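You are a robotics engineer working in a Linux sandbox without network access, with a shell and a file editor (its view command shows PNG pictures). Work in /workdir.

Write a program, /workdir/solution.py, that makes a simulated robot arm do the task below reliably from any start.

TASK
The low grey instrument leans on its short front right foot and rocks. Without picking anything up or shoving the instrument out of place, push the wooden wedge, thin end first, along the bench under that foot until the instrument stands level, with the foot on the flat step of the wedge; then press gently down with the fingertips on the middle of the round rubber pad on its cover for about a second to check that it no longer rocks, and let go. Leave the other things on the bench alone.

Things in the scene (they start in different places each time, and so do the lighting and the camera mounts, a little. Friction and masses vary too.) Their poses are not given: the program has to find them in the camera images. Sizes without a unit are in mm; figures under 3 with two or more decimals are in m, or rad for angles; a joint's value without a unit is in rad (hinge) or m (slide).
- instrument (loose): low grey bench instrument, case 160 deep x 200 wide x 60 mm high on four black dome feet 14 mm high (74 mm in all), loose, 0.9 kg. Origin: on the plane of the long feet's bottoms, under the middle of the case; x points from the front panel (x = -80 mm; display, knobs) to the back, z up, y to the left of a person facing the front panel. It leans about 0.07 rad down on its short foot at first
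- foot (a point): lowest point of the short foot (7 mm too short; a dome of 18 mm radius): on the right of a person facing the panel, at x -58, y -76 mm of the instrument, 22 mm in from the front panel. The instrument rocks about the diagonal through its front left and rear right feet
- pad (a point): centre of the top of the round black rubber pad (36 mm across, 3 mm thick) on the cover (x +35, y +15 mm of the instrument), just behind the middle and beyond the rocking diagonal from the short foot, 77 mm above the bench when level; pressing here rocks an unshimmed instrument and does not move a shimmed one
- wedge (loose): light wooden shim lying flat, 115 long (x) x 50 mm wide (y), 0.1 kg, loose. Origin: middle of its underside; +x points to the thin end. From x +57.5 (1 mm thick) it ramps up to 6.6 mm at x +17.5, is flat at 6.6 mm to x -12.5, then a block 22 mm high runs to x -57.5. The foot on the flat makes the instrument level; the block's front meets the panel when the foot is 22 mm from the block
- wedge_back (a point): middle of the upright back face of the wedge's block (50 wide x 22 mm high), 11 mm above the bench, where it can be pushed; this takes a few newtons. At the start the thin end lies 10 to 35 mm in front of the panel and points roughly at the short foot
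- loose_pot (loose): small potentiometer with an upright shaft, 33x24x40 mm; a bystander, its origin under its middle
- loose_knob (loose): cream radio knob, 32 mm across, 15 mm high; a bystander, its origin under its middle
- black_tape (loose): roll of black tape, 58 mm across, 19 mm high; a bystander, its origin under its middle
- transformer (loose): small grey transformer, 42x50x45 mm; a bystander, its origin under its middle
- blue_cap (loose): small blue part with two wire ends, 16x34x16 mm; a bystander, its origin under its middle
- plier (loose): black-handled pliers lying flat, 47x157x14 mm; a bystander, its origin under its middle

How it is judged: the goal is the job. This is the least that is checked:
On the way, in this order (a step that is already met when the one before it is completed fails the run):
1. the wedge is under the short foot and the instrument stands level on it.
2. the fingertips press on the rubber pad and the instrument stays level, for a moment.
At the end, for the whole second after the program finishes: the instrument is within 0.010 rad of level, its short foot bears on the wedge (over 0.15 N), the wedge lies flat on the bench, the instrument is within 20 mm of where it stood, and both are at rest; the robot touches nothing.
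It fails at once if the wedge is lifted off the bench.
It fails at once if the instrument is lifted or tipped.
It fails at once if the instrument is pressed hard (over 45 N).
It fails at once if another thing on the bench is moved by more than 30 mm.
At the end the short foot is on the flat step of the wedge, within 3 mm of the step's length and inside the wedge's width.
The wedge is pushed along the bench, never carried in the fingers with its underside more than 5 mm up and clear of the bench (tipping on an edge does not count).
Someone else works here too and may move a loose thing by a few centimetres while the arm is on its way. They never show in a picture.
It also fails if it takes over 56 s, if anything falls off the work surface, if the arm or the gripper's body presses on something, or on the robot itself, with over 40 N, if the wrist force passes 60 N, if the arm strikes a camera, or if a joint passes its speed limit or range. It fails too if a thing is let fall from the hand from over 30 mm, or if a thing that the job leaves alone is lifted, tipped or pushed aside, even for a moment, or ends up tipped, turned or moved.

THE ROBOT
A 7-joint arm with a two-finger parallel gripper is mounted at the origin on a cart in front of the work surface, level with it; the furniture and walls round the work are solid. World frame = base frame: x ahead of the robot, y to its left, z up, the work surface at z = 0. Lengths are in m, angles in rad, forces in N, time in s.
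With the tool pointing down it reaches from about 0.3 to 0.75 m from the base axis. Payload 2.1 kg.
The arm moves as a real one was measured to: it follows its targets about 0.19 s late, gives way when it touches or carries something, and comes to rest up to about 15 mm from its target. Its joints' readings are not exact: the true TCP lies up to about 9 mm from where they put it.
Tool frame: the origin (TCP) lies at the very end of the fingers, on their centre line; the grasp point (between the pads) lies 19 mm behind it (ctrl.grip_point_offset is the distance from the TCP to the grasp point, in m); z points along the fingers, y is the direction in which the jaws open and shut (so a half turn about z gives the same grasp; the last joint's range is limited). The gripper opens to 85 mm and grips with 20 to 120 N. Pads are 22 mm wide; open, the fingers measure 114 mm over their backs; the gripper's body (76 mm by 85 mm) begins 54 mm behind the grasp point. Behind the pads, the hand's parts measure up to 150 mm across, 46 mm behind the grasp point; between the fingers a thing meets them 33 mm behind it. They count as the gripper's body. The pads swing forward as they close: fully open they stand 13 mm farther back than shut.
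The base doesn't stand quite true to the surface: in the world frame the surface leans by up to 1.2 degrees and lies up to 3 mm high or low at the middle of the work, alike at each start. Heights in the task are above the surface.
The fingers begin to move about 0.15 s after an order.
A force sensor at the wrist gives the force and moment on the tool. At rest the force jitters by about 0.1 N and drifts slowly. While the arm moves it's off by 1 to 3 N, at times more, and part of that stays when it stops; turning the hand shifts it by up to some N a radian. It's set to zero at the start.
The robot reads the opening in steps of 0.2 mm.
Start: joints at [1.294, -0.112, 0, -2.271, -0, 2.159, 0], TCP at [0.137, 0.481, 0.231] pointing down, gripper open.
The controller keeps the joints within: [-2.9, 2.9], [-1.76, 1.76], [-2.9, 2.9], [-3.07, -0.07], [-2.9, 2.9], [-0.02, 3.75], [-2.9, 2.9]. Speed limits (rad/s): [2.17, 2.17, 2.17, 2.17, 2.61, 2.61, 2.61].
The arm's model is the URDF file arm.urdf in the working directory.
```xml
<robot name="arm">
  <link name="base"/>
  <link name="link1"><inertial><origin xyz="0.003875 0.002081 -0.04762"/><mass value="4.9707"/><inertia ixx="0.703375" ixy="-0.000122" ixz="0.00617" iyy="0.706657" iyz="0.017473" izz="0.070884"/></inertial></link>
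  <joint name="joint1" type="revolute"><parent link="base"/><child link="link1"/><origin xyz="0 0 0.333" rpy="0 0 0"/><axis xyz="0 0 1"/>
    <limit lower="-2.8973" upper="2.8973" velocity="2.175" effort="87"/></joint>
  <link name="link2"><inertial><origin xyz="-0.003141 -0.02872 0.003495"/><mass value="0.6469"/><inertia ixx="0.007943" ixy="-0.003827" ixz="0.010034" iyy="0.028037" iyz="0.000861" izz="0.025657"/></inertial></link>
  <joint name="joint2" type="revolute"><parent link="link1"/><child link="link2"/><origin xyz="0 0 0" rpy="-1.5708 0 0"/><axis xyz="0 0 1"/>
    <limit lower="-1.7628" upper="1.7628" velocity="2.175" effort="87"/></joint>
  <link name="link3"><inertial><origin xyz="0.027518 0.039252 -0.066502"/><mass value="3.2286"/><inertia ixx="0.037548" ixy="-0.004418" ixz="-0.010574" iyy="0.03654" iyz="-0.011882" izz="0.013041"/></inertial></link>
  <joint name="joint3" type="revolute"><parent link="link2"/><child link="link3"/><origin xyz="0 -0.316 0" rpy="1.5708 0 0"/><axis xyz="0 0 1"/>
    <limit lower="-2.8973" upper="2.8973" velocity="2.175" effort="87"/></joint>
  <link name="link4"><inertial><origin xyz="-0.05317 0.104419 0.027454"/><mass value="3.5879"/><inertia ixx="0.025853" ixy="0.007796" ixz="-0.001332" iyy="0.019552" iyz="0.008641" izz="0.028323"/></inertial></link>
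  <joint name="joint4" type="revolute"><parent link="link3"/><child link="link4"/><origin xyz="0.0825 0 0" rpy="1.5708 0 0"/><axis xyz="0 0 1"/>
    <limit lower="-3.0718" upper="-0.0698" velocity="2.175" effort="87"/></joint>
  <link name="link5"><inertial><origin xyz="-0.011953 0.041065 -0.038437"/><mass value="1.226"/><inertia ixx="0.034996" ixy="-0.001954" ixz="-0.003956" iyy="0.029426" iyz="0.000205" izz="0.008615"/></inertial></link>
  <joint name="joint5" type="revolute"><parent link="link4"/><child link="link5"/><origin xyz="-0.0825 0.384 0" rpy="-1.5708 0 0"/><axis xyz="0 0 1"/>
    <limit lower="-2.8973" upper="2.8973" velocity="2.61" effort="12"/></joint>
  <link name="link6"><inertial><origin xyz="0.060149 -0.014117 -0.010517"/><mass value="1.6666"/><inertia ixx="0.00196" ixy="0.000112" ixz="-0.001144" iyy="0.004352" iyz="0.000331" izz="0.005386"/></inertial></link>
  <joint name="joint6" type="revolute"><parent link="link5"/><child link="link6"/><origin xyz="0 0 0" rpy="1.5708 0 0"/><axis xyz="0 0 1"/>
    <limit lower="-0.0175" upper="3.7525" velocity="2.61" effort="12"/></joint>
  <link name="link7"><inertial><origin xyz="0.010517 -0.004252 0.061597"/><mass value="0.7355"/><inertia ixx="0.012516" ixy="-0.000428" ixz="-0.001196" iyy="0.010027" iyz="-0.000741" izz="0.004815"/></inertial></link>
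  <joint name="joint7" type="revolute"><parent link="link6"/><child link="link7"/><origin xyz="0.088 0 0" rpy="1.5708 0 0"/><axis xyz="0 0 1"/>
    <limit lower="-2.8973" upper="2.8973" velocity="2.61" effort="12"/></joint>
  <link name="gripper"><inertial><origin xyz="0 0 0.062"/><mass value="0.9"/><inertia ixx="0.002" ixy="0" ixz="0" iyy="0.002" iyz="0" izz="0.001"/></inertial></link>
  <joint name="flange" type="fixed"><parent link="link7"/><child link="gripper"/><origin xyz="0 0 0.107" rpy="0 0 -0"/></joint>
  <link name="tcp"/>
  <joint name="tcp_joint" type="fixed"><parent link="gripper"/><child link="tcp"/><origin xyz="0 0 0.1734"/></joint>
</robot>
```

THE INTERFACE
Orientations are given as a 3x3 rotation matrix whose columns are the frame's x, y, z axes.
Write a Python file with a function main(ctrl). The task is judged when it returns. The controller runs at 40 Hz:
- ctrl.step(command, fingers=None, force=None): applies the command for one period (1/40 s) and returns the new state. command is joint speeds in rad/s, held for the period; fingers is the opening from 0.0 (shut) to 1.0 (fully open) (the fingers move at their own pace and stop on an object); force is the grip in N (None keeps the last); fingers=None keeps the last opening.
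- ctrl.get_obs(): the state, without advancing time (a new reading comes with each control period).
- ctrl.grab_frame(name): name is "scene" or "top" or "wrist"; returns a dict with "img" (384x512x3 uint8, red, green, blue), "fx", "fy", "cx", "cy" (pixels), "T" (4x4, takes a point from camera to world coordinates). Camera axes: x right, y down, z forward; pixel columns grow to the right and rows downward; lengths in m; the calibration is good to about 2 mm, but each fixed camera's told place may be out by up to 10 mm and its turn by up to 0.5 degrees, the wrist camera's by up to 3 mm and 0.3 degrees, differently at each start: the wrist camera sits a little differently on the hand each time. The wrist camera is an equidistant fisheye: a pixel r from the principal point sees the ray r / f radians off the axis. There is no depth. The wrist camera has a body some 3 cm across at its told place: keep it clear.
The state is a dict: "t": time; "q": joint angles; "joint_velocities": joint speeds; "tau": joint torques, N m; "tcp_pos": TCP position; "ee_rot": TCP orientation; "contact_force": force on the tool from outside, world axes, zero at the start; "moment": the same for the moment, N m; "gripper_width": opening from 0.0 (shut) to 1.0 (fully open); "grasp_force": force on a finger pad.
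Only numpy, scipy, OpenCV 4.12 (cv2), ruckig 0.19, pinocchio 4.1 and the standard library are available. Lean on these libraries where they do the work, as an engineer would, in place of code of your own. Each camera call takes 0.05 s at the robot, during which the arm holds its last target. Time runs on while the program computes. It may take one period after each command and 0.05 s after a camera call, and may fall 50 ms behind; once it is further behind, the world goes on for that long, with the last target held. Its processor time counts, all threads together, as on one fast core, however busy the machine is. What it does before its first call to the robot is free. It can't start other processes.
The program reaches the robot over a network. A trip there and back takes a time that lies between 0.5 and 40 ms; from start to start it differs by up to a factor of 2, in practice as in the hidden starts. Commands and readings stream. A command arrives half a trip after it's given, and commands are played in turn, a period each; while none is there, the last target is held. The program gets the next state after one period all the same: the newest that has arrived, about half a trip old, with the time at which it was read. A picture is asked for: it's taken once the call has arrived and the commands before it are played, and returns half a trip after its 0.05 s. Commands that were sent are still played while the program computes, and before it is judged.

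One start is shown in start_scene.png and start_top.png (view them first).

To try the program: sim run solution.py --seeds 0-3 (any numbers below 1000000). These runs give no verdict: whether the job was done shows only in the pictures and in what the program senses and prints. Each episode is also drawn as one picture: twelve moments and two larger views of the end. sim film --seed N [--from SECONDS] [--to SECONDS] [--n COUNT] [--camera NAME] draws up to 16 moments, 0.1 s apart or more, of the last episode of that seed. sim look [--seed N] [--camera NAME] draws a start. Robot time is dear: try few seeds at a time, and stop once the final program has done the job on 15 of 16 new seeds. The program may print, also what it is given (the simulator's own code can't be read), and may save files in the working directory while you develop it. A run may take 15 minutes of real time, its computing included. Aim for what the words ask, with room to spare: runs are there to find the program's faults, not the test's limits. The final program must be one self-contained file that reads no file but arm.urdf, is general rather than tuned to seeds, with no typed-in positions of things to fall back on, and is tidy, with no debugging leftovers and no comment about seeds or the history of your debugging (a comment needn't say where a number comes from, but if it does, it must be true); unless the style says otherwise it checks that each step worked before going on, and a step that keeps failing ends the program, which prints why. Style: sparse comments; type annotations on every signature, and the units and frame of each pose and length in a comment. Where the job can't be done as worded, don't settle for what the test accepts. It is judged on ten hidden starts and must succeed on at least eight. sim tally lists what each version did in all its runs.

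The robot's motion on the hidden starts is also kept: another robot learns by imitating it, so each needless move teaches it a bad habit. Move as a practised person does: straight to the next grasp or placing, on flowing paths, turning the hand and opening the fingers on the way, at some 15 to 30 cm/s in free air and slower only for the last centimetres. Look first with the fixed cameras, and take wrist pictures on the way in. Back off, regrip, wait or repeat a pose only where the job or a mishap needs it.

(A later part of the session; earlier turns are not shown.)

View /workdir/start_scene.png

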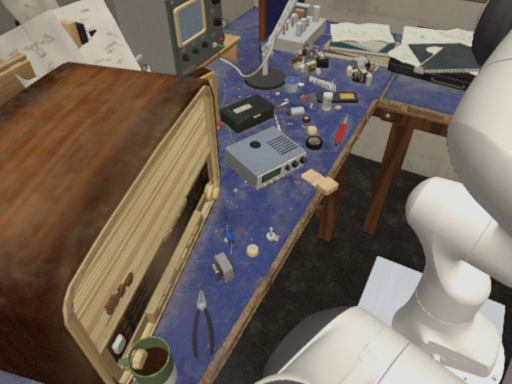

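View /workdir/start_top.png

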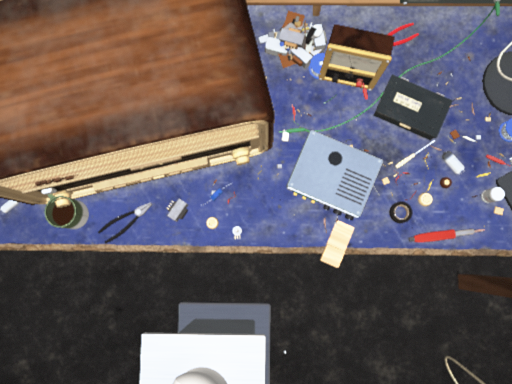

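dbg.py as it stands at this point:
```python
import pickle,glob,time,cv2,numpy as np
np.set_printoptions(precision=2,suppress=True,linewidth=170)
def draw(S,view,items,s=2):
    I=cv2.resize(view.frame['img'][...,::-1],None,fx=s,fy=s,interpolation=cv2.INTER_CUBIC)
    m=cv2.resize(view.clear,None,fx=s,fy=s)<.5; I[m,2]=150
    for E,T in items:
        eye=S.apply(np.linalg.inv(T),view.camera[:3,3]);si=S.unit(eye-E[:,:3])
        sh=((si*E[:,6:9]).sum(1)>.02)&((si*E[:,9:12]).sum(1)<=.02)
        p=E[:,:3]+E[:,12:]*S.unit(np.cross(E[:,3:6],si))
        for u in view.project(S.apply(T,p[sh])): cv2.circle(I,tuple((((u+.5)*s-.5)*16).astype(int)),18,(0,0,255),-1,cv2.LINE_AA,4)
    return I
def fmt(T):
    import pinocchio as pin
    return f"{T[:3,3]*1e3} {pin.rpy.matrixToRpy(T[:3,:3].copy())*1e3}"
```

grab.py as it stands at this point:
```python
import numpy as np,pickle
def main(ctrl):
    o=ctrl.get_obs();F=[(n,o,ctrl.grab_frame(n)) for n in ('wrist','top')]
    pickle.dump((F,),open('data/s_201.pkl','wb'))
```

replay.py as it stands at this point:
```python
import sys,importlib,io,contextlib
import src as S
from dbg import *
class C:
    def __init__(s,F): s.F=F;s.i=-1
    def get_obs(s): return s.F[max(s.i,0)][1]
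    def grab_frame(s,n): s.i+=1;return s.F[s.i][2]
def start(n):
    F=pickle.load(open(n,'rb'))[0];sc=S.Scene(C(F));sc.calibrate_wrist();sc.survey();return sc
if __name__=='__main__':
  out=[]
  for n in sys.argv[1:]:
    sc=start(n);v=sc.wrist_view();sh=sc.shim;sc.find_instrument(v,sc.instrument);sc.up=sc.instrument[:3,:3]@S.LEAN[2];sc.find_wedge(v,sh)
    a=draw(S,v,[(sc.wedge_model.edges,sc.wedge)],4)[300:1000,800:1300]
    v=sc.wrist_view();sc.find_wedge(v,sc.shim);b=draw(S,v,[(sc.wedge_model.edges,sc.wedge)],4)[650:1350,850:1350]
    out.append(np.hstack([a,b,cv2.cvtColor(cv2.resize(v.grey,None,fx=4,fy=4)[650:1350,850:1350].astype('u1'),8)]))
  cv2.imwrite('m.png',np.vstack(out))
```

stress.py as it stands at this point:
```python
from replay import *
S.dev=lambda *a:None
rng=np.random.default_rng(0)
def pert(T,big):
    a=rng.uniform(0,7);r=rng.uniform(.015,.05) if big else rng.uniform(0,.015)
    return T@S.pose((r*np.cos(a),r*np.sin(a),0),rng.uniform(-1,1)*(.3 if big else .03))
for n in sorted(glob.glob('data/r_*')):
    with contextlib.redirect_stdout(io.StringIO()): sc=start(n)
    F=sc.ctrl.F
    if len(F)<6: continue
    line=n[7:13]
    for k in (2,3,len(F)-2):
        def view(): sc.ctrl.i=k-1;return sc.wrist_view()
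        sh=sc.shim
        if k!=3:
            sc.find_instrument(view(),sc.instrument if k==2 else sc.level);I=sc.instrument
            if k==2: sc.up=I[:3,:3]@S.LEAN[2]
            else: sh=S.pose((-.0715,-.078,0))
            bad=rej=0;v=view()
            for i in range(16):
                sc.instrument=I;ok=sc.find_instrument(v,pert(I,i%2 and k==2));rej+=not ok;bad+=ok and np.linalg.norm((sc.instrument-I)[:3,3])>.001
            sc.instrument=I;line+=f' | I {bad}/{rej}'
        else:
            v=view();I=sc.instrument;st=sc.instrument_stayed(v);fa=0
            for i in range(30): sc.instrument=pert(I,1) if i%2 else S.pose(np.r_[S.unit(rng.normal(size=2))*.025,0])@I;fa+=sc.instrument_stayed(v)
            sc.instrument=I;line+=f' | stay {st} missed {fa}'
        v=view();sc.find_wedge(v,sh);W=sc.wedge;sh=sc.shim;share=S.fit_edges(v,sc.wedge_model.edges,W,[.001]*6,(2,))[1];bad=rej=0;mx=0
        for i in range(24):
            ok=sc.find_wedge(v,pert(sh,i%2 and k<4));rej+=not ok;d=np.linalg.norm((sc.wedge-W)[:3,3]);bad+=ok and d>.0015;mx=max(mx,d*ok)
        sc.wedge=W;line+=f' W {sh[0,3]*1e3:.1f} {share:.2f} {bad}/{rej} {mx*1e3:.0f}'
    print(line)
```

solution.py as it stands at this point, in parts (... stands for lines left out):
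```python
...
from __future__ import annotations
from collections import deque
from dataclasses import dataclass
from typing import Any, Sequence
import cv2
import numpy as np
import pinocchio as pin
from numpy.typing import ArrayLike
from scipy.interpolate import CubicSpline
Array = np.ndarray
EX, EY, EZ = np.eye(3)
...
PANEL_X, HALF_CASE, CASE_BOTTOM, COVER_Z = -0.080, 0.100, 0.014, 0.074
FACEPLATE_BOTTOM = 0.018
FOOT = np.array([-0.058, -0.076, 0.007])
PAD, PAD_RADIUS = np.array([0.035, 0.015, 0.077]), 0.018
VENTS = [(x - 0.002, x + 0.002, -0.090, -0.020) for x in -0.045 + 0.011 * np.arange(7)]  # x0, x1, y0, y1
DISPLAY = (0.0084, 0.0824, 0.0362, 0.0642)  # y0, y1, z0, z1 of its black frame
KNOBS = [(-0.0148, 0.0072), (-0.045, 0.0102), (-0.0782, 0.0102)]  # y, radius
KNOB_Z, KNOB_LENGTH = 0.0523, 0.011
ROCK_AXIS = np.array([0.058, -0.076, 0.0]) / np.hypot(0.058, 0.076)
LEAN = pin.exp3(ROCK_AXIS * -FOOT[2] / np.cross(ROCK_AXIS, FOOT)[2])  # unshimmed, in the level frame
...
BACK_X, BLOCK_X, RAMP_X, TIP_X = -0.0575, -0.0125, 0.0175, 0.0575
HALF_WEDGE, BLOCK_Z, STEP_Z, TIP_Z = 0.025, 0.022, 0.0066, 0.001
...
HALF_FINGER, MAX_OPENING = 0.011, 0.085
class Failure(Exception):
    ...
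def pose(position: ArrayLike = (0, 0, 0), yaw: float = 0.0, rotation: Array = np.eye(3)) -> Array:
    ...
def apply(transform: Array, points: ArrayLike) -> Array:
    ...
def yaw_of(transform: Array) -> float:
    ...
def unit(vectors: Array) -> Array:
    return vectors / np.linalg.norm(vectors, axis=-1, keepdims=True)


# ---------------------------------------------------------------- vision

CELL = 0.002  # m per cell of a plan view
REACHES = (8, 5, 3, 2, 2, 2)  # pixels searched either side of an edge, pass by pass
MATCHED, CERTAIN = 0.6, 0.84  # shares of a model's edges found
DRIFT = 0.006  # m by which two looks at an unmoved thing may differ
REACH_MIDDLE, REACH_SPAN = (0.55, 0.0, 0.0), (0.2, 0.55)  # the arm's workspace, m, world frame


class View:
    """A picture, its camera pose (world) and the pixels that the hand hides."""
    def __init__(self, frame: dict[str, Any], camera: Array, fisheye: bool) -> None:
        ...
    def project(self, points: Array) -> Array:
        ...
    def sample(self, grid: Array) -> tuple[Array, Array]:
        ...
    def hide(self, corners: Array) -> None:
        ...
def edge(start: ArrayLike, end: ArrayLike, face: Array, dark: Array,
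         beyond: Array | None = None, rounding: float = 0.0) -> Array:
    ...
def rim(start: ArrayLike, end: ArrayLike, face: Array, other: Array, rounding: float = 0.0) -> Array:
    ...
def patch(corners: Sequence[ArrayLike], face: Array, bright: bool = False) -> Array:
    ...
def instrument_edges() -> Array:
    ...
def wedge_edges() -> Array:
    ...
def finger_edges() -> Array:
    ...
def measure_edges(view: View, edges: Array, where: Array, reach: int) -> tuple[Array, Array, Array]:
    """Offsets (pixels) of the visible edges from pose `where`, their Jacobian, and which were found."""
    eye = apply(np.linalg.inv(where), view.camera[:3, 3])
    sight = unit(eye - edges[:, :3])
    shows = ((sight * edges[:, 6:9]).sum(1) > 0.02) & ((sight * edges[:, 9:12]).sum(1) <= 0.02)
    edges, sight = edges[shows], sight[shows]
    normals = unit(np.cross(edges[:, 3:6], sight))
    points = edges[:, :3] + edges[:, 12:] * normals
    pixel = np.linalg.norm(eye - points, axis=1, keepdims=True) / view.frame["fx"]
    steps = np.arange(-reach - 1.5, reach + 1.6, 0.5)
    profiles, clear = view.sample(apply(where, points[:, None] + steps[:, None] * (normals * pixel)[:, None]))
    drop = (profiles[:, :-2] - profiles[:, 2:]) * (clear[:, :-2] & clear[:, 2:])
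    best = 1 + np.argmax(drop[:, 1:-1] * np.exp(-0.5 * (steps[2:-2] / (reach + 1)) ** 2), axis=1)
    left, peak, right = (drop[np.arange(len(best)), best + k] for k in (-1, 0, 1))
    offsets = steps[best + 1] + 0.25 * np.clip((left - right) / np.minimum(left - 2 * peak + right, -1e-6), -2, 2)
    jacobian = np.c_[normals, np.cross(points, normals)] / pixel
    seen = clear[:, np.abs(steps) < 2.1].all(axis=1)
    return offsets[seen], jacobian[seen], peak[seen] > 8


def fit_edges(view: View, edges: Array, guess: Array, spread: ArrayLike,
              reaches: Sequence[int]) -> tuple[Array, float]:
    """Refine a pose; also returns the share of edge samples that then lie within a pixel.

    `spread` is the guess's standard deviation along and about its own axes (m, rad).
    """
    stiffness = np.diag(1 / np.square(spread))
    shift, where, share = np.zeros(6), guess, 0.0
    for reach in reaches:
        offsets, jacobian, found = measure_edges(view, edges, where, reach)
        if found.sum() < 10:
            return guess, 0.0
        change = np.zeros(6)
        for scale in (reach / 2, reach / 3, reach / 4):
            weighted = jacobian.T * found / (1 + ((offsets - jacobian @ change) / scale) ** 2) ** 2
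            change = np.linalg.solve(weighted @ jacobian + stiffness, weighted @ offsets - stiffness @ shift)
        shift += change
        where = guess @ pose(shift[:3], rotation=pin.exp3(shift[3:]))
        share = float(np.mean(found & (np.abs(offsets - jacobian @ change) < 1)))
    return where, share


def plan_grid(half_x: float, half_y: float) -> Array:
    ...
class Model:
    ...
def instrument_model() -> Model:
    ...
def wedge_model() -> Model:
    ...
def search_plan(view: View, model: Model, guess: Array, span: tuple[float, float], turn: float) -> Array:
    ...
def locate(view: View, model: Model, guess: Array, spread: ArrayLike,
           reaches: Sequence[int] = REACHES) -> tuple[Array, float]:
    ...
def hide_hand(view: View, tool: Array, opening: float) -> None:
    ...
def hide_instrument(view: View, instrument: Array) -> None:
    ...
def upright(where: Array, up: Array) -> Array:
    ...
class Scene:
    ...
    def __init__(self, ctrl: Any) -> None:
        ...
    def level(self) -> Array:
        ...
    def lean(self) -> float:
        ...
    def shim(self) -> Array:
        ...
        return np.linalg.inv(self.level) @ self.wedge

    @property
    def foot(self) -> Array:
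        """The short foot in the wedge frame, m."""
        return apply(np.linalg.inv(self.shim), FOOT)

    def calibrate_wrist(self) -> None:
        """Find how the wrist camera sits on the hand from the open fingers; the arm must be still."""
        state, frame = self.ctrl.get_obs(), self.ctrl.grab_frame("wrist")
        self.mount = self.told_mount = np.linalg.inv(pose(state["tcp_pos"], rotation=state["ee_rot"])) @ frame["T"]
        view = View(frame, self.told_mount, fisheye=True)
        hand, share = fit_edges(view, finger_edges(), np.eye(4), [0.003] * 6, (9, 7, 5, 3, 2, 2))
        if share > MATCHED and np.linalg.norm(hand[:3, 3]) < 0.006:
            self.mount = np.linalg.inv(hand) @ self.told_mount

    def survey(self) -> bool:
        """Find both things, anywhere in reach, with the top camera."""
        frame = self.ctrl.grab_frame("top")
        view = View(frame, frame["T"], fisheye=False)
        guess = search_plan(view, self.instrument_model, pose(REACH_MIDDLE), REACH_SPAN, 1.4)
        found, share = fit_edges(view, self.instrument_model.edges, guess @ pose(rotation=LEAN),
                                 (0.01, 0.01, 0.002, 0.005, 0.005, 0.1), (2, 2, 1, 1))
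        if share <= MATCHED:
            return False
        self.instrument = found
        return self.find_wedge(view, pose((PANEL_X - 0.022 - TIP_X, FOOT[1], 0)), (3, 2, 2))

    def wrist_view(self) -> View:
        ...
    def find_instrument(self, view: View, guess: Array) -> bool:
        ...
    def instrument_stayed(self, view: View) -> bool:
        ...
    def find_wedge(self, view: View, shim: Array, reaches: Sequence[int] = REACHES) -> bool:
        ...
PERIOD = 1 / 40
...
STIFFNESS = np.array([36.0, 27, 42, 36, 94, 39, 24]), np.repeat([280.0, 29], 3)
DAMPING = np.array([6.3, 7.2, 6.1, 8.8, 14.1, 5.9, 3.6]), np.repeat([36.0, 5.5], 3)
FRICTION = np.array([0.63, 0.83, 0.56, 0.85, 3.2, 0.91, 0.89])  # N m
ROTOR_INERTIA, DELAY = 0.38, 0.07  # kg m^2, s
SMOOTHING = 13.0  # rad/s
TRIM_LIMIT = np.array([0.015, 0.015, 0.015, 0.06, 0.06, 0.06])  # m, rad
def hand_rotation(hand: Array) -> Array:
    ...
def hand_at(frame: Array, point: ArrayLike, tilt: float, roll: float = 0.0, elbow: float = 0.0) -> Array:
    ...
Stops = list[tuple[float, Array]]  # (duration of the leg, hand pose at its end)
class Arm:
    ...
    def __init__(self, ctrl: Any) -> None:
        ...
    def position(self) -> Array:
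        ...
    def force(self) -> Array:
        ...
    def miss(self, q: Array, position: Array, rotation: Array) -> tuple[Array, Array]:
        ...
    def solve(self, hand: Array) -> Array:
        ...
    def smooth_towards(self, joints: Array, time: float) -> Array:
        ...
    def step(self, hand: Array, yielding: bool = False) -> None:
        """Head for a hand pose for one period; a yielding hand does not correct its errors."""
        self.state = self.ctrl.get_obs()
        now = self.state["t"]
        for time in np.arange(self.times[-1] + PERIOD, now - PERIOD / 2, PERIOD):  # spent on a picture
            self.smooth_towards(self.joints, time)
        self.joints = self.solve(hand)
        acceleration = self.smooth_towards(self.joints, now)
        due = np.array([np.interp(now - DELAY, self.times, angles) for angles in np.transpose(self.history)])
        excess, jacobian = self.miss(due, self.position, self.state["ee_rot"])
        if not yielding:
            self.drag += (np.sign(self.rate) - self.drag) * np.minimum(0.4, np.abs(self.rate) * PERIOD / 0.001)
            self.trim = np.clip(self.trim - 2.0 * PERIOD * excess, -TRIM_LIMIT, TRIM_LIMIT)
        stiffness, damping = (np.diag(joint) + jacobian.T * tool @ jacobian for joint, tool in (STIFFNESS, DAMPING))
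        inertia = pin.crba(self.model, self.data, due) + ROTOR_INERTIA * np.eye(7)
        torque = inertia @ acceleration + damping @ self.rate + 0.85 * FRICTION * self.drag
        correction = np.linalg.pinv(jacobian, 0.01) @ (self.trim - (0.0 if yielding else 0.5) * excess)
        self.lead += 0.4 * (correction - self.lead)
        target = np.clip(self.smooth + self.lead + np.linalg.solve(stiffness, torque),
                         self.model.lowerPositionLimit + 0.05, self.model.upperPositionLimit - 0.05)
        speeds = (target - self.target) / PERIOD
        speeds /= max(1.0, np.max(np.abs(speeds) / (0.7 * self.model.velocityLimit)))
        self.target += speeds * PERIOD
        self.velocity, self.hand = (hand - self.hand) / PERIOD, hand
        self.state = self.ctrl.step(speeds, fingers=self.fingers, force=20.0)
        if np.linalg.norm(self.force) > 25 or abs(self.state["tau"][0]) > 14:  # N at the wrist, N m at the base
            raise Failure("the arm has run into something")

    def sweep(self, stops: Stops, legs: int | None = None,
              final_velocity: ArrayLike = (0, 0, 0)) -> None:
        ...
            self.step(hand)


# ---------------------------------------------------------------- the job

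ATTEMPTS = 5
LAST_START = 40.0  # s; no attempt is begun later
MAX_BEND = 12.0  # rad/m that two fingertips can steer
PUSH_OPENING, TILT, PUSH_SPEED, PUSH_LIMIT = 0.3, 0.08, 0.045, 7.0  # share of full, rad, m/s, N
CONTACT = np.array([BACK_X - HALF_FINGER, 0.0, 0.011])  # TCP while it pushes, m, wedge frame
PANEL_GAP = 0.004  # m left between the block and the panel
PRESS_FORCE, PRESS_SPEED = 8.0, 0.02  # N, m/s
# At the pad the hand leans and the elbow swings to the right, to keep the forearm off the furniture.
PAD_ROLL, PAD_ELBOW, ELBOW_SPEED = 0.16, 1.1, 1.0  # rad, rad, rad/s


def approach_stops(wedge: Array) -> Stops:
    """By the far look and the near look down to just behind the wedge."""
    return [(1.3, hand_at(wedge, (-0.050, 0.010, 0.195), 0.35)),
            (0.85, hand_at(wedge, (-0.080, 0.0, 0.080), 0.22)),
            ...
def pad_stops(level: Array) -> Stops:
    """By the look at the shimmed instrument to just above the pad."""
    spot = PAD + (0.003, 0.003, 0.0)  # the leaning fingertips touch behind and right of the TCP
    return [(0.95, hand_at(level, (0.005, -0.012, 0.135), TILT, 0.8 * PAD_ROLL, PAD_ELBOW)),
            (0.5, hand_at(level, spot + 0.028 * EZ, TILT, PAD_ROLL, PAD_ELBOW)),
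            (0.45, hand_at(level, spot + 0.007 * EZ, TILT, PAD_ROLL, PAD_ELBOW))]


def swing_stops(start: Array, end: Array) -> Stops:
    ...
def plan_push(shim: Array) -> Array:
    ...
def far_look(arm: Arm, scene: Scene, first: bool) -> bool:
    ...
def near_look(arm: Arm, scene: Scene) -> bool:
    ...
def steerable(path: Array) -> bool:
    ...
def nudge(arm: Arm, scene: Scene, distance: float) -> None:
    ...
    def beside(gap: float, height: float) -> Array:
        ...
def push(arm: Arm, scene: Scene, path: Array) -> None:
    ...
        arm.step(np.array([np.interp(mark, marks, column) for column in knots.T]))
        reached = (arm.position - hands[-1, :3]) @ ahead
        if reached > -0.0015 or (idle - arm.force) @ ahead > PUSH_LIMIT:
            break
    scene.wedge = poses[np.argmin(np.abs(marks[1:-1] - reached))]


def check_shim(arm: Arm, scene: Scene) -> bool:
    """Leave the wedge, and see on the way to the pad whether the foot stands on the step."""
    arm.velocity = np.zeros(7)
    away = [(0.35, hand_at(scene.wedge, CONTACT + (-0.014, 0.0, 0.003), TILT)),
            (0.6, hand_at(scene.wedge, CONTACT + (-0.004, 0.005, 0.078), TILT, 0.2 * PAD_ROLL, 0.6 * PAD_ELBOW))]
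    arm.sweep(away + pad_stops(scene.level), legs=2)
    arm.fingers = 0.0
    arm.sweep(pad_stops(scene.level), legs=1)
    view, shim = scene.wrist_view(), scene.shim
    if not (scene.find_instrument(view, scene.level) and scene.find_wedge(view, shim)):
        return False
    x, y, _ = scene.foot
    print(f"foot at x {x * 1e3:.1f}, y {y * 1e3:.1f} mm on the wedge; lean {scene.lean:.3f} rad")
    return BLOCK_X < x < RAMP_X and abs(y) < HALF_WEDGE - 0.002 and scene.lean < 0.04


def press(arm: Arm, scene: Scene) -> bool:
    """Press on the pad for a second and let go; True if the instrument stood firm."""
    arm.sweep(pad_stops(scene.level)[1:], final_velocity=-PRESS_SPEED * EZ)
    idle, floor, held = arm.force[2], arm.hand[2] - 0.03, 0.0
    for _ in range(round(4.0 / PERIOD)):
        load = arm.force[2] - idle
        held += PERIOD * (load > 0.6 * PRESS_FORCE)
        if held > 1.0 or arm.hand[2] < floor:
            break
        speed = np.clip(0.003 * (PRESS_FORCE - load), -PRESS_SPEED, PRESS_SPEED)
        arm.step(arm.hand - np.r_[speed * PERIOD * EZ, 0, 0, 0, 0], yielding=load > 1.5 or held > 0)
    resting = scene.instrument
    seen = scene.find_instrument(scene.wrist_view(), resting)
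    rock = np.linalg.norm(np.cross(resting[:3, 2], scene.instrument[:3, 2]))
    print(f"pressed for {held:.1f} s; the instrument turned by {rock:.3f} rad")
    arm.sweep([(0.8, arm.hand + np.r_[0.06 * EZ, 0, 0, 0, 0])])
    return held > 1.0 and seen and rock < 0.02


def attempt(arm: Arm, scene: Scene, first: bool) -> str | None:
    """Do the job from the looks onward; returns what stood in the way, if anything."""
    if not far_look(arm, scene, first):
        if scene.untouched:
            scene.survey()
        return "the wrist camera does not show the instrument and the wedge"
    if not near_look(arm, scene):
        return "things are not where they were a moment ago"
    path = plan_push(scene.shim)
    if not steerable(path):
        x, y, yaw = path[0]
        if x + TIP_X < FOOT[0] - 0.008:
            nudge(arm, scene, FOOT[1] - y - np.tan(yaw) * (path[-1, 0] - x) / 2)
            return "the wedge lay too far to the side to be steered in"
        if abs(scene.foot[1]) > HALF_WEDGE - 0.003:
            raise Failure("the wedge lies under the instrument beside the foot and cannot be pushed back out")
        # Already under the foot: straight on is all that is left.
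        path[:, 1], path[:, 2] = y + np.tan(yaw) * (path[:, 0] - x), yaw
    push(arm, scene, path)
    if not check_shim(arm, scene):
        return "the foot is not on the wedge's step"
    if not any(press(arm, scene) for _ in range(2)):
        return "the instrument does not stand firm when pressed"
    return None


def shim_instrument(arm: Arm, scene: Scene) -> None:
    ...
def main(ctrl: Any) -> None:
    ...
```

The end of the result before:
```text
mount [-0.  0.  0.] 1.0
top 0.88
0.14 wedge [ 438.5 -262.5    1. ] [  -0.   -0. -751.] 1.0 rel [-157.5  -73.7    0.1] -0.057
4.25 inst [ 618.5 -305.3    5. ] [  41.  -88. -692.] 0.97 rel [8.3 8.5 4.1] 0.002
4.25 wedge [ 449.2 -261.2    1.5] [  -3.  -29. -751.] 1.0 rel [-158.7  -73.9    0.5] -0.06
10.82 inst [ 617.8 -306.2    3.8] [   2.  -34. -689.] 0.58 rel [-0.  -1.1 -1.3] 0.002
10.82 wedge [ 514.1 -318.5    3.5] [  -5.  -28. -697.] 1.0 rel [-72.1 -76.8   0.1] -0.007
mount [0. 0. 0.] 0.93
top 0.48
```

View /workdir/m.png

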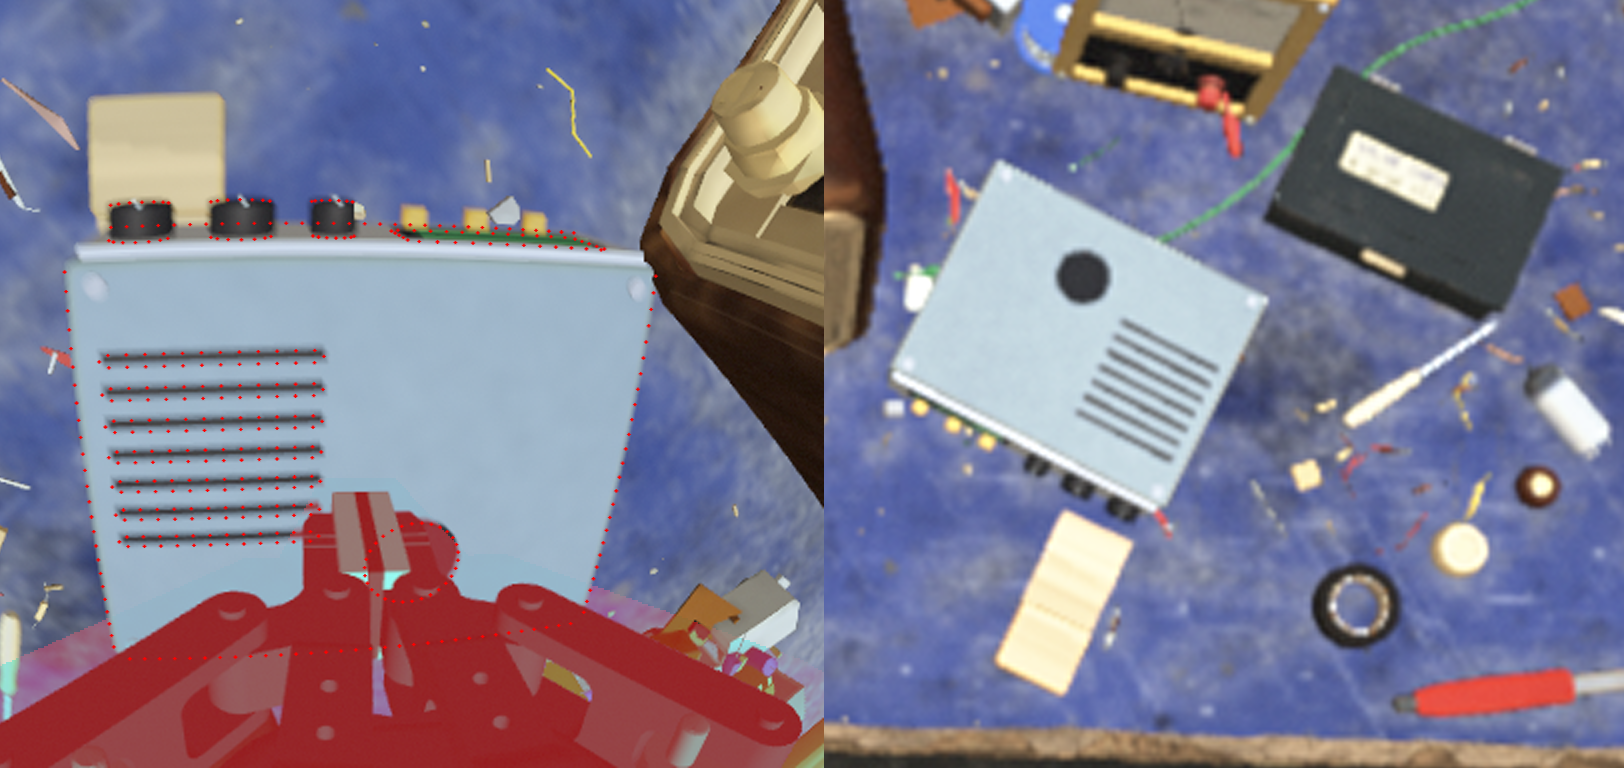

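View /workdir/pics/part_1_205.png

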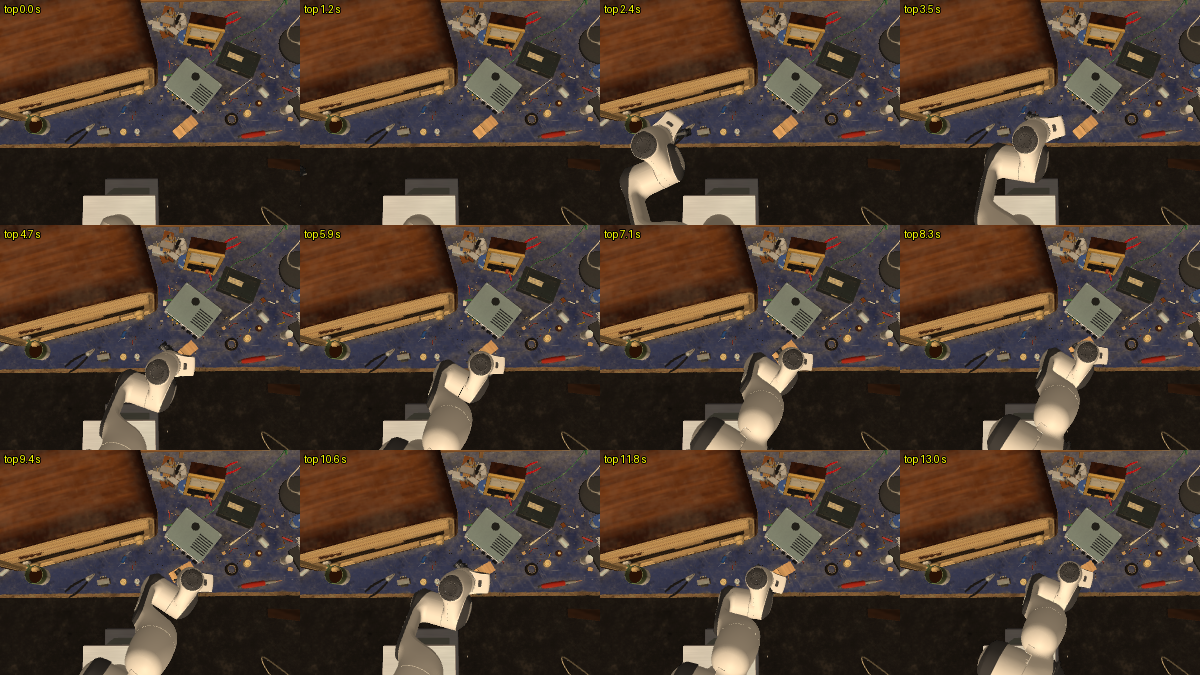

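```bash
cd /workdir; for s in $(seq 300 359); do sim look --seed $s --camera top; done | sed 's/picture: //' > tl.txt; cat > t14.py <<'E'
import solution as S
from dbg import *
f0=pickle.load(open('data/s_201.pkl','rb'))[0][1][2]
Fs=[f0]+[pickle.load(open(n,'rb'))[0][1][2] for n in glob.glob('data/r_*')]+[{**f0,'img':cv2.imread(l.strip())[...,::-1]} for l in open('tl.txt')]
class C:
    def grab_frame(s,n): return s.f
c=C();sc=S.Scene(c);fe=S.fit_edges;log=[]
def spy(v,e,g,*a):
    r=fe(v,e,g,*a);log.append((round(r[1],2),(r[0]-g)[:2,3]*1e3,round(S.yaw_of(r[0])-S.yaw_of(g),3)));return r
S.fit_edges=spy
for i,c.f in enumerate(Fs):
    log.clear();ok=sc.survey();sh=sc.shim
    print(i,ok,*log[0],'|',[l[0] for l in log[1:]],sh[:2,3]*1e3,round(S.yaw_of(sh),2),S.steerable(S.plan_push(sh)) if ok else '',S.apply(sc.level,S.PAD)[:2])
E
python t14.py
```

```text
0 False 0.48 [-1.18  1.06] -0.034 | [] [0. 0.] 0.0  [0.04 0.01]
1 True 0.87 [5.05 1.43] 0.022 | [0.98] [-150.99  -80.03] -0.05 True [ 0.63 -0.28]
2 True 0.91 [ 7.46 -0.17] -0.013 | [1.0] [-158.37  -89.88] 0.16 True [ 0.67 -0.34]
3 True 0.87 [ 3.2  -0.89] 0.041 | [0.93] [-170.22  -78.51] -0.14 True [ 0.61 -0.34]
4 True 0.9 [ 5.68 -0.33] -0.01 | [0.57, 1.0] [-147.12  -70.79] -0.09 True [ 0.64 -0.33]
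5 True 0.88 [6.7 0.4] -0.016 | [0.98] [-167.71  -84.9 ] 0.01 True [ 0.62 -0.32]
6 True 0.9 [ 4.84 -1.25] 0.012 | [1.0] [-155.16  -79.83] -0.15 True [ 0.66 -0.32]
7 True 0.88 [6.5  2.73] -0.019 | [1.0] [-163.22  -78.72] -0.04 True [ 0.63 -0.26]
8 True 0.9 [5.06 0.13] 0.023 | [0.5, 1.0] [-157.65  -66.35] -0.21 True [ 0.63 -0.33]
9 True 0.88 [ 4.73 -0.51] 0.006 | [1.0] [-157.55  -73.69] -0.06 True [ 0.64 -0.32]
10 True 0.88 [ 7.2  -0.11] -0.016 | [1.0] [-153.48  -77.18] -0.13 True [ 0.62 -0.3 ]
11 True 0.9 [ 4.48 -1.35] 0.012 | [0.33, 1.0] [-153.   -62.8] 0.08 True [ 0.67 -0.33]
12 True 0.82 [4.32 1.98] 0.029 | [0.25, 0.98] [-150.43  -65.75] -0.24 True [ 0.68 -0.34]
13 True 0.84 [3.69 1.27] 0.04 | [1.0] [-166.16  -85.23] 0.09 True [ 0.7 -0.3]
14 True 0.71 [ 2.23 -1.89] 0.027 | [0.48, 0.9] [-156.41  -89.63] 0.16 True [ 0.63 -0.34]
15 True 0.91 [4.34 0.5 ] 0.04 | [0.27, 0.93] [-168.01  -64.61] -0.27 True [ 0.65 -0.26]
16 True 0.89 [4.45 1.18] 0.033 | [1.0] [-170.44  -70.85] 0.01 True [ 0.66 -0.28]
17 True 0.86 [ 4.62 -0.5 ] -0.002 | [0.27, 1.0] [-148.44  -61.8 ] -0.24 True [ 0.61 -0.31]
18 True 0.89 [5.42 2.2 ] -0.007 | [0.43, 0.97] [-166.39  -90.88] 0.18 True [ 0.68 -0.27]
19 True 0.76 [ 3.94 -1.55] 0.008 | [0.57, 0.87] [-168.08  -91.68] 0.13 True [ 0.67 -0.31]
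20 True 0.81 [ 4.84 -0.16] 0.01 | [0.9] [-165.28  -69.08] -0.1 True [ 0.65 -0.36]
21 True 0.73 [ 4.12 -0.53] 0.029 | [0.73, 0.87] [-171.17  -83.88] 0.1 True [ 0.64 -0.27]
22 True 0.89 [4.25 1.31] 0.046 | [0.32, 1.0] [-167.52  -64.22] -0.21 True [ 0.62 -0.31]
23 True 0.82 [ 3.59 -1.41] 0.018 | [1.0] [-159.16  -84.77] 0.05 True [ 0.65 -0.34]
24 True 0.91 [ 4.46 -0.17] 0.027 | [1.0] [-155.89  -82.97] 0.08 True [ 0.66 -0.32]
25 True 0.91 [ 3.37 -0.6 ] 0.035 | [0.98] [-168.58  -85.16] -0.09 True [ 0.69 -0.32]
26 True 0.7 [ 2.44 -0.33] 0.023 | [0.96] [-151.59  -64.84] 0.09 True [ 0.68 -0.3 ]
27 True 0.91 [4.26 1.12] 0.044 | [0.32, 0.87] [-173.37  -63.69] 0.2 True [ 0.71 -0.34]
28 True 0.84 [5.94 0.09] -0.011 | [1.0] [-168.68  -81.94] -0.09 True [ 0.68 -0.31]
29 True 0.88 [ 4.5  -1.75] 0.03 | [1.0] [-150.91  -78.91] -0.12 True [ 0.63 -0.31]
30 True 0.77 [ 3.09 -0.88] 0.038 | [0.88] [-165.55  -80.52] 0.08 True [ 0.63 -0.29]
31 True 0.66 [ 2.44 -2.27] 0.038 | [0.72, 0.85] [-166.59  -89.26] 0.17 True [ 0.69 -0.3 ]
32 True 0.9 [4.28 0.91] 0.023 | [0.38, 1.0] [-156.7   -59.42] -0.16 True [ 0.66 -0.27]
33 True 0.68 [ 3.2  -2.32] 0.024 | [0.22, 0.77] [-161.05  -95.55] 0.0 True [ 0.64 -0.35]
34 True 0.89 [3.96 0.07] 0.023 | [0.45, 1.0] [-168.84  -67.77] 0.23 True [ 0.65 -0.27]
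35 True 0.83 [5.6  0.68] 0.009 | [0.52, 0.95] [-157.46  -61.47] 0.14 True [ 0.65 -0.3 ]
36 True 0.76 [ 2.28 -1.57] 0.044 | [0.22, 0.73] [-170.78  -91.79] -0.03 True [ 0.67 -0.33]
37 True 0.77 [ 3.56 -0.95] 0.026 | [0.85] [-164.67  -67.65] 0.02 True [ 0.64 -0.32]
38 True 0.91 [ 5.34 -1.24] 0.011 | [0.33, 1.0] [-151.47  -91.95] 0.09 True [ 0.66 -0.32]
39 True 0.66 [ 0.93 -1.67] 0.041 | [0.75, 0.77] [-156.63  -67.84] 0.21 True [ 0.71 -0.33]
40 True 0.7 [ 2.47 -1.26] 0.042 | [0.47, 0.63] [-161.14  -66.8 ] 0.25 True [ 0.62 -0.33]
41 True 0.71 [ 2.53 -1.08] 0.036 | [0.42, 0.86] [-164.17  -88.65] -0.19 True [ 0.67 -0.31]
42 True 0.89 [ 4.85 -1.01] 0.014 | [0.98] [-151.08  -78.46] 0.1 True [ 0.63 -0.32]
43 True 0.87 [3.79 1.18] 0.032 | [0.98] [-165.83  -83.11] -0.14 True [ 0.62 -0.3 ]
44 True 0.91 [5.93 1.22] -0.01 | [0.7, 1.0] [-147.3   -71.57] 0.03 True [ 0.68 -0.29]
45 True 0.83 [ 5.36 -1.1 ] -0.002 | [1.0] [-164.16  -81.15] 0.23 True [ 0.65 -0.33]
46 True 0.78 [ 2.69 -1.07] 0.053 | [0.81, 0.98] [-149.38  -84.83] -0.06 True [ 0.66 -0.34]
47 True 0.89 [ 5.12 -0.8 ] 0.012 | [0.95] [-161.82  -74.42] -0.21 True [ 0.68 -0.35]
48 True 0.87 [4.84 1.26] 0.014 | [0.91] [-156.24  -70.84] 0.15 True [ 0.65 -0.34]
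49 True 0.89 [5.64 0.15] -0.013 | [0.97] [-161.5   -76.29] 0.05 True [ 0.63 -0.29]
50 True 0.8 [ 3.86 -0.15] 0.022 | [0.73, 0.83] [-170.32  -71.51] 0.02 True [ 0.64 -0.28]
51 True 0.69 [3.05 0.57] 0.049 | [0.38, 0.96] [-151.13  -68.22] -0.23 True [ 0.7 -0.3]
52 True 0.76 [4.58 1.12] 0.017 | [0.48, 0.83] [-175.02  -82.72] 0.22 True [ 0.66 -0.32]
53 True 0.85 [ 4.91 -1.55] 0.019 | [0.45, 1.0] [-158.53  -61.56] -0.23 True [ 0.69 -0.32]
54 True 0.94 [ 3.73 -0.59] 0.039 | [0.57, 1.0] [-165.17  -85.27] -0.17 True [ 0.67 -0.35]
55 True 0.75 [ 3.82 -1.45] 0.015 | [0.15, 1.0] [-150.46  -55.37] -0.16 True [ 0.67 -0.33]
56 True 0.79 [ 2.78 -0.27] 0.051 | [0.24, 0.81] [-156.58  -54.02] 0.13 False [ 0.67 -0.32]
57 True 0.82 [ 4.5  -1.12] 0.005 | [0.97] [-165.32  -78.73] 0.2 True [ 0.64 -0.3 ]
58 True 0.74 [ 3.24 -1.89] 0.028 | [0.52, 1.0] [-151.7   -66.44] -0.15 True [ 0.66 -0.34]
59 True 0.76 [ 1.79 -1.42] 0.032 | [0.33, 0.82] [-158.53  -91.85] 0.18 True [ 0.62 -0.31]
60 True 0.91 [ 5.06 -1.  ] 0.008 | [0.93] [-156.49  -78.31] 0.17 True [ 0.64 -0.3 ]
61 True 0.89 [2.81 1.22] 0.05 | [0.48, 1.0] [-153.9   -66.22] -0.25 True [ 0.67 -0.31]
62 True 0.89 [3.95 1.34] 0.039 | [0.25, 1.0] [-157.55  -95.44] 0.13 True [ 0.67 -0.33]
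63 True 0.81 [6.06 1.57] 0.008 | [1.0] [-148.73  -80.24] 0.06 True [ 0.66 -0.32]
64 True 0.9 [4.41 1.55] 0.026 | [0.4, 1.0] [-149.15  -91.89] 0.22 True [ 0.66 -0.32]
65 True 0.77 [3.22 0.95] 0.037 | [0.74, 0.77] [-154.57  -78.75] 0.06 True [ 0.67 -0.34]
66 True 0.89 [5.35 0.83] 0.02 | [0.2, 0.97] [-166.39  -94.17] -0.22 False [ 0.66 -0.31]
67 True 0.71 [ 2.69 -0.46] 0.036 | [0.37, 0.86] [-164.31  -63.27] -0.21 True [ 0.66 -0.32]
68 True 0.74 [ 4.09 -1.02] 0.008 | [0.48, 0.85] [-175.11  -84.89] -0.15 True [ 0.65 -0.31]
69 True 0.78 [ 3.89 -0.17] 0.007 | [0.27, 0.85] [-165.2   -89.22] 0.01 True [ 0.67 -0.32]
70 True 0.77 [ 2.82 -1.26] 0.03 | [0.25, 0.87] [-156.85  -62.05] -0.02 True [ 0.66 -0.28]
```

```bash
cd /workdir; cp solution.py v1.py; python - <<'E'
s=open('solution.py').read()
def R(a,b):
    global s
    assert a in s,a
    s=s.replace(a,b)
R('''        found, share = fit_edges(view, self.instrument_model.edges, guess @ pose(rotation=LEAN),
                                 (0.01, 0.01, 0.002, 0.005, 0.005, 0.1), (2, 2, 1, 1))
''','''        guess = guess @ pose(COVER_Z * (EZ - LEAN @ EZ), rotation=LEAN)  # leaning, with the cover where it was seen
        found, share = max((fit_edges(view, self.instrument_model.edges, guess @ pose(yaw=yaw),
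                                      (0.01, 0.01, 0.002, 0.005, 0.005, 0.1), (2, 2, 2, 2, 2))
                            for yaw in (-0.04, 0.0, 0.04)), key=lambda fit: fit[1])
''')
R("for scale in (reach / 2, reach / 3, reach / 4):","for scale in 0.7 + reach / np.array([2, 3, 4]):")
R("jacobian @ change) < 1)))","jacobian @ change) < TOLERANCE)))")
R("that then lie within a pixel.","that then lie within TOLERANCE.")
R("MATCHED, CERTAIN =","TOLERANCE = 1.5  # pixels; a picture taken on the move is blurred\nMATCHED, CERTAIN =")
R("MAX_BEND = 12.0","MAX_BEND = 13.0")
R("PAD_ROLL, PAD_ELBOW, ELBOW_SPEED = 0.16, 1.1, 1.0","PAD_ROLL, PAD_ELBOW, ELBOW_SPEED = 0.18, 1.2, 1.0")
R('''    return [(0.95, hand_at(level, (0.005, -0.012, 0.135), TILT, 0.8 * PAD_ROLL, PAD_ELBOW)),
            (0.5, hand_at(level, spot + 0.028 * EZ, TILT, PAD_ROLL, PAD_ELBOW)),
            (0.45, hand_at(level, spot + 0.007 * EZ, TILT, PAD_ROLL, PAD_ELBOW))]
''','''    tilt = float(np.interp(np.hypot(*apply(level, PAD)[:2]), (0.75, 0.83), (TILT, 0.3)))  # slanting adds reach
    return [(1.1, hand_at(level, (0.010, -0.008, 0.135), tilt, 0.9 * PAD_ROLL, PAD_ELBOW)),
            (0.55, hand_at(level, spot + 0.028 * EZ, tilt, PAD_ROLL, PAD_ELBOW)),
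            (0.45, hand_at(level, spot + 0.007 * EZ, tilt, PAD_ROLL, PAD_ELBOW))]
''')
R('''    def calibrate_wrist(''','''    @property
    def shimmed(self) -> bool:
        x, y, _ = self.foot
        return BLOCK_X < x < RAMP_X and abs(y) < HALF_WEDGE - 0.002 and self.lean < 0.04

    def calibrate_wrist(''')
a=s.index("def check_shim");b=s.index("def press(")
s=s[:a]+'''def leave_wedge(arm: Arm, scene: Scene) -> None:
    """Back off the block and rise to the height of the cover, bound for the pad."""
    arm.velocity = np.zeros(7)
    away = [(0.35, hand_at(scene.wedge, CONTACT + (-0.014, 0.0, 0.003), TILT)),
            (0.65, hand_at(scene.wedge, CONTACT + (-0.004, 0.005, 0.078), TILT, 0.2 * PAD_ROLL, 0.5 * PAD_ELBOW))]
    arm.sweep(away + pad_stops(scene.level), legs=len(away))


def look_from_above(arm: Arm, scene: Scene) -> bool:
    """On the way to the pad, locate both things; a blurred picture is taken again at rest."""
    arm.fingers = 0.0
    stops, shim = pad_stops(scene.level), scene.shim
    for way in (stops, [(0.8, stops[0][1])]):
        arm.sweep(way, legs=1)
        view = scene.wrist_view()
        if scene.find_instrument(view, scene.level) and scene.find_wedge(view, shim):
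            return True
    return False


'''+s[b:]
a=s.index("    if not near_look(arm, scene):");b=s.index("    if not any(press")
s=s[:a]+'''    if scene.shimmed:
        arm.sweep([(1.2, np.r_[arm.hand[:5], 0.5 * PAD_ROLL, 0.5 * PAD_ELBOW])])
    elif trouble := drive_wedge(arm, scene):
        return trouble
    if not look_from_above(arm, scene):
        return "the pushed wedge cannot be seen from above"
    x, y, _ = scene.foot * 1e3
    print(f"foot at x {x:.1f}, y {y:.1f} mm on the wedge; lean {scene.lean:.3f} rad")
    if not scene.shimmed:
        return "the foot is not on the wedge's step"
'''+s[b:]
R("def attempt(",'''def drive_wedge(arm: Arm, scene: Scene) -> str | None:
    """From the far look, push the wedge home and leave it; returns what stood in the way, if anything."""
    if not near_look(arm, scene):
        return "things are not where they were a moment ago"
    path = plan_push(scene.shim)
    if not steerable(path):
        x, y, yaw = path[0]
        if x + TIP_X < FOOT[0] - 0.008:
            nudge(arm, scene, FOOT[1] - y - np.tan(yaw) * (path[-1, 0] - x) / 2)
            return "the wedge lay too far to the side to be steered in"
        if abs(scene.foot[1]) > HALF_WEDGE - 0.003:
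            raise Failure("the wedge lies under the instrument beside the foot and cannot be pushed back out")
        # Already under the foot: straight on is all that is left.
        path[:, 1], path[:, 2] = y + np.tan(yaw) * (path[:, 0] - x), yaw
    push(arm, scene, path)
    leave_wedge(arm, scene)
    return None


def attempt(''')
open('solution.py','w').write(s)
E
python t14.py | awk '{print $2,$3}' | sort | uniq -c | tr '\n' ';'; python t14.py | grep -c False; python t14.py | head -3
sed -i 's/import src as S/import solution as S/' replay.py; sed -i 's/if len(F)<6: continue/if len(F)<5 or len(F)>6: continue/; s/for k in (2,3,len(F)-2)/for k in (2,3,4)/' stress.py; python stress.py
echo blurred; sed 's/^    line=n.7:13./    line=n[7:13]\n    for x in F[2:]: x[2]["img"]=cv2.blur(x[2]["img"],(2,7))/' stress.py > stress2.py; python stress2.py
cat > t15.py <<'E'
import solution as S,numpy as np,clr,mock
np.set_printoptions(precision=2,suppress=True)
for px,py,h in ((.69,-.265,-.2),(.66,-.26,-.2),(.69,-.28,-.8),(.72,-.345,-.5),(.74,-.36,-.8),(.61,-.3,-.8),(.64,-.245,-.5)):
    class sc: pass
    L=S.pose((0,0,0),h);L[:2,3]=(px,py)-S.apply(L,S.PAD)[:2];sc.level=L;sc.wedge=L@S.pose((-.0715,-.076,0))
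    hd=S.hand_at(sc.wedge,S.CONTACT,S.TILT);c=mock.Mock(clr.ik(hd[:3],S.hand_rotation(hd),0));g=c.get_obs;c.get_obs=lambda:{**g(),'tau':np.zeros(7)}
    arm=S.Arm(c);arm.hand=hd;Q=[];st=c.step
    def step(v,**k): Q.append((c.q.copy(),abs(c.v).max()));return st(v,**k)
    c.step=step;S.leave_wedge(arm,sc);arm.sweep(S.pad_stops(L),final_velocity=(0,0,-.02));arm.sweep([(.6,arm.hand-np.r_[0,0,.005,0,0,0,0])]);e=(arm.position-arm.hand[:3])*1e3;q=c.q.copy();arm.sweep([(.8,arm.hand+np.r_[0,0,.06,0,0,0,0])])
    print(px,py,h,min((round(clr.clear(q)[0]*1e3),clr.clear(q)[1]) for q,_ in Q),round(max(v for _,v in Q),2),e,q)
E
python t15.py
```

```text
      1 True 0.77;      1 True 0.8;      1 True 0.81;      1 True 0.82;      1 True 0.85;      1 True 0.86;      3 True 0.87;      8 True 0.88;     12 True 0.89;     15 True 0.9;      9 True 0.91;      2 True 0.92;      2 True 0.93;      7 True 0.94;      4 True 0.95;      2 True 0.96;      1 True 0.97;1
0 True 0.9 [-0.28  0.42] 0.085 | [0.9, 0.9, 1.0] [-154.38  -74.32] 0.03 True [ 0.67 -0.3 ]
1 True 0.93 [-0.03 -0.29] 0.061 | [0.93, 0.93, 1.0] [-151.06  -80.32] -0.06 True [ 0.63 -0.28]
2 True 0.91 [ 2.27 -0.24] 0.027 | [0.91, 0.91, 1.0] [-158.55  -89.82] 0.17 True [ 0.67 -0.34]
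321266 | I 0/0 W -148.2 1.00 0/0 0 | stay True missed 0 W -149.6 1.00 0/0 0 | I 10/0 W -69.5 0.95 0/0 0
327545 | I 0/0 W -158.0 1.00 0/0 0 | stay True missed 0 W -160.2 0.98 0/0 1 | I 0/7 W -69.5 0.96 0/0 0
333863 | I 0/0 W -158.7 1.00 0/0 0 | stay True missed 0 W -161.8 1.00 0/0 0 | I 2/0 W -72.3 1.00 0/0 0
337669 | I 0/0 W -168.9 0.98 0/0 0 | stay True missed 0 W -170.4 0.97 0/0 0 | I 2/0 W -71.2 1.00 0/0 0
337935 | I 0/0 W -165.0 0.90 0/0 0 | stay True missed 1 W -166.6 0.90 0/0 0 | I 0/0 W -70.1 1.00 0/0 0
340666 | I 0/0 W -157.4 1.00 0/0 0 | stay True missed 0 W -159.4 1.00 0/0 0 | I 1/0 W -69.6 1.00 0/0 0
342360 | I 0/0 W -170.6 1.00 0/0 0 | stay True missed 0 W -171.9 1.00 0/0 0 | I 11/0 W -73.3 0.90 0/0 1
blurred
321266 | I 9/0 W -148.4 0.97 12/0 2 | stay True missed 0 W -149.5 0.98 0/0 1 | I 0/0 W -70.0 1.00 7/0 4
327545 | I 10/0 W -154.8 0.86 11/0 2 | stay True missed 0 W -156.3 0.83 0/0 1 | I 3/4 W -65.1 0.71 10/0 3
333863 | I 11/0 W -157.6 0.91 19/0 4 | stay True missed 0 W -162.3 0.86 0/0 0 | I 0/0 W -72.4 1.00 0/0 1
337669 | I 1/0 W -164.5 0.97 5/0 5 | stay True missed 0 W -167.1 0.93 0/0 1 | I 0/0 W -71.3 0.74 17/0 4
337935 | I 12/0 W -165.2 0.86 1/0 2 | stay True missed 0 W -173.9 0.66 1/0 2 | I 1/0 W -70.1 1.00 0/0 1
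340666 | I 10/0 W -158.3 0.86 1/0 2 | stay False missed 0 W -160.7 0.86 19/0 2 | I 5/0 W -70.2 1.00 5/0 3
342360 | I 13/0 W -170.8 0.98 7/0 5 | stay True missed 0 W -172.5 0.98 18/0 3 | I 0/0 W -72.4 0.85 0/0 1
0.69 -0.265 -0.2 (16, 0) 0.97 [-0.31  0.5   0.83] [-1.17  1.22  1.19 -1.35 -0.96  1.96  0.19]
0.66 -0.26 -0.2 (31, 0) 0.97 [-0.37  0.43  0.83] [-1.27  1.16  1.2  -1.52 -0.96  2.01  0.23]
0.69 -0.28 -0.8 (15, 11) 0.98 [-0.66  0.32  0.77] [-1.21  1.15  1.14 -1.46 -1.01  2.1   0.84]
0.72 -0.345 -0.5 (59, 0) 0.96 [-0.35  0.55  0.74] [-1.17  1.24  1.13 -1.26 -1.02  2.13  0.39]
0.74 -0.36 -0.8 (45, 0) 0.92 [-0.39  0.59  0.76] [-1.12  1.21  1.04 -1.26 -1.1   2.24  0.75]
0.61 -0.3 -0.8 (69, 11) 1.01 [-0.53  0.29  0.85] [-1.45  1.02  1.15 -1.77 -0.98  2.21  0.83]
0.64 -0.245 -0.5 (25, 11) 0.95 [-0.42  0.14  0.76] [-1.35  1.07  1.17 -1.7  -0.96  2.15  0.59]
```

```bash
cd /workdir; python - <<'E'
s=open('solution.py').read()
def R(a,b):
    global s
    assert a in s,a
    s=s.replace(a,b)
R('''    shows = ((sight * edges[:, 6:9]).sum(1) > 0.02) & ((sight * edges[:, 9:12]).sum(1) <= 0.02)
''','''    face, beyond = edges[:, 6:9], edges[:, 9:12]
    grazing = np.where((face * beyond).sum(1) < -0.5, 0.2, 0.02)  # markings merge when seen edge-on
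    shows = ((sight * face).sum(1) > grazing) & ((sight * beyond).sum(1) <= 0.02)
''')
R('[0]) > 14:','[0]) > 18:')
open('solution.py','w').write(s)
E
python t14.py | awk '{print $2,$3}' | sort | uniq -c | tr '\n' ';'; echo; python stress.py; sed -i 's/(2,7)/(1,3)/' stress2.py; echo blur; python stress2.py
```

```text
      1 True 0.85;      2 True 0.89;      2 True 0.92;      2 True 0.94;      2 True 0.95;      1 True 0.96;      4 True 0.98;     17 True 0.99;     40 True 1.0;
321266 | I 0/0 W -148.2 1.00 0/0 0 | stay True missed 0 W -149.6 1.00 0/0 0 | I 6/0 W -68.1 0.95 0/0 0
327545 | I 0/0 W -158.0 1.00 0/0 0 | stay True missed 0 W -160.2 0.98 0/0 0 | I 0/7 W -69.7 0.95 2/0 4
333863 | I 0/0 W -158.7 1.00 0/0 0 | stay True missed 0 W -161.8 1.00 0/0 0 | I 4/0 W -71.8 1.00 0/0 0
337669 | I 0/0 W -168.9 0.98 0/0 0 | stay True missed 0 W -170.4 0.97 0/0 0 | I 3/0 W -69.5 0.74 0/0 0
337935 | I 0/0 W -164.9 0.88 0/0 0 | stay True missed 0 W -166.6 0.90 0/0 0 | I 3/0 W -69.6 1.00 0/0 0
340666 | I 0/0 W -157.4 1.00 0/0 0 | stay True missed 0 W -159.4 1.00 0/0 0 | I 4/0 W -69.0 1.00 0/0 0
342360 | I 1/0 W -170.6 1.00 0/0 0 | stay True missed 0 W -171.9 1.00 0/0 0 | I 8/0 W -68.2 0.74 0/0 0
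blur
321266 | I 0/0 W -147.9 1.00 0/0 0 | stay True missed 0 W -149.1 1.00 0/0 0 | I 6/0 W -68.2 0.89 0/0 0
327545 | I 0/0 W -158.0 1.00 0/0 0 | stay True missed 0 W -160.0 1.00 0/0 0 | I 0/6 W -69.1 1.00 0/0 0
333863 | I 0/0 W -158.5 1.00 0/0 0 | stay True missed 0 W -161.3 0.98 0/0 0 | I 2/0 W -71.0 1.00 0/0 0
337669 | I 0/0 W -168.7 0.98 0/0 0 | stay True missed 2 W -170.1 0.95 0/0 0 | I 3/0 W -69.4 0.79 0/0 0
337935 | I 0/0 W -164.7 0.86 0/0 0 | stay True missed 1 W -166.1 0.88 0/0 0 | I 3/0 W -69.3 1.00 0/0 0
340666 | I 0/0 W -157.2 1.00 0/0 0 | stay True missed 0 W -159.0 1.00 0/0 0 | I 4/0 W -69.0 1.00 0/0 0
342360 | I 0/0 W -170.4 1.00 0/0 0 | stay True missed 0 W -171.5 0.98 0/0 0 | I 8/0 W -67.9 0.74 0/0 0
```

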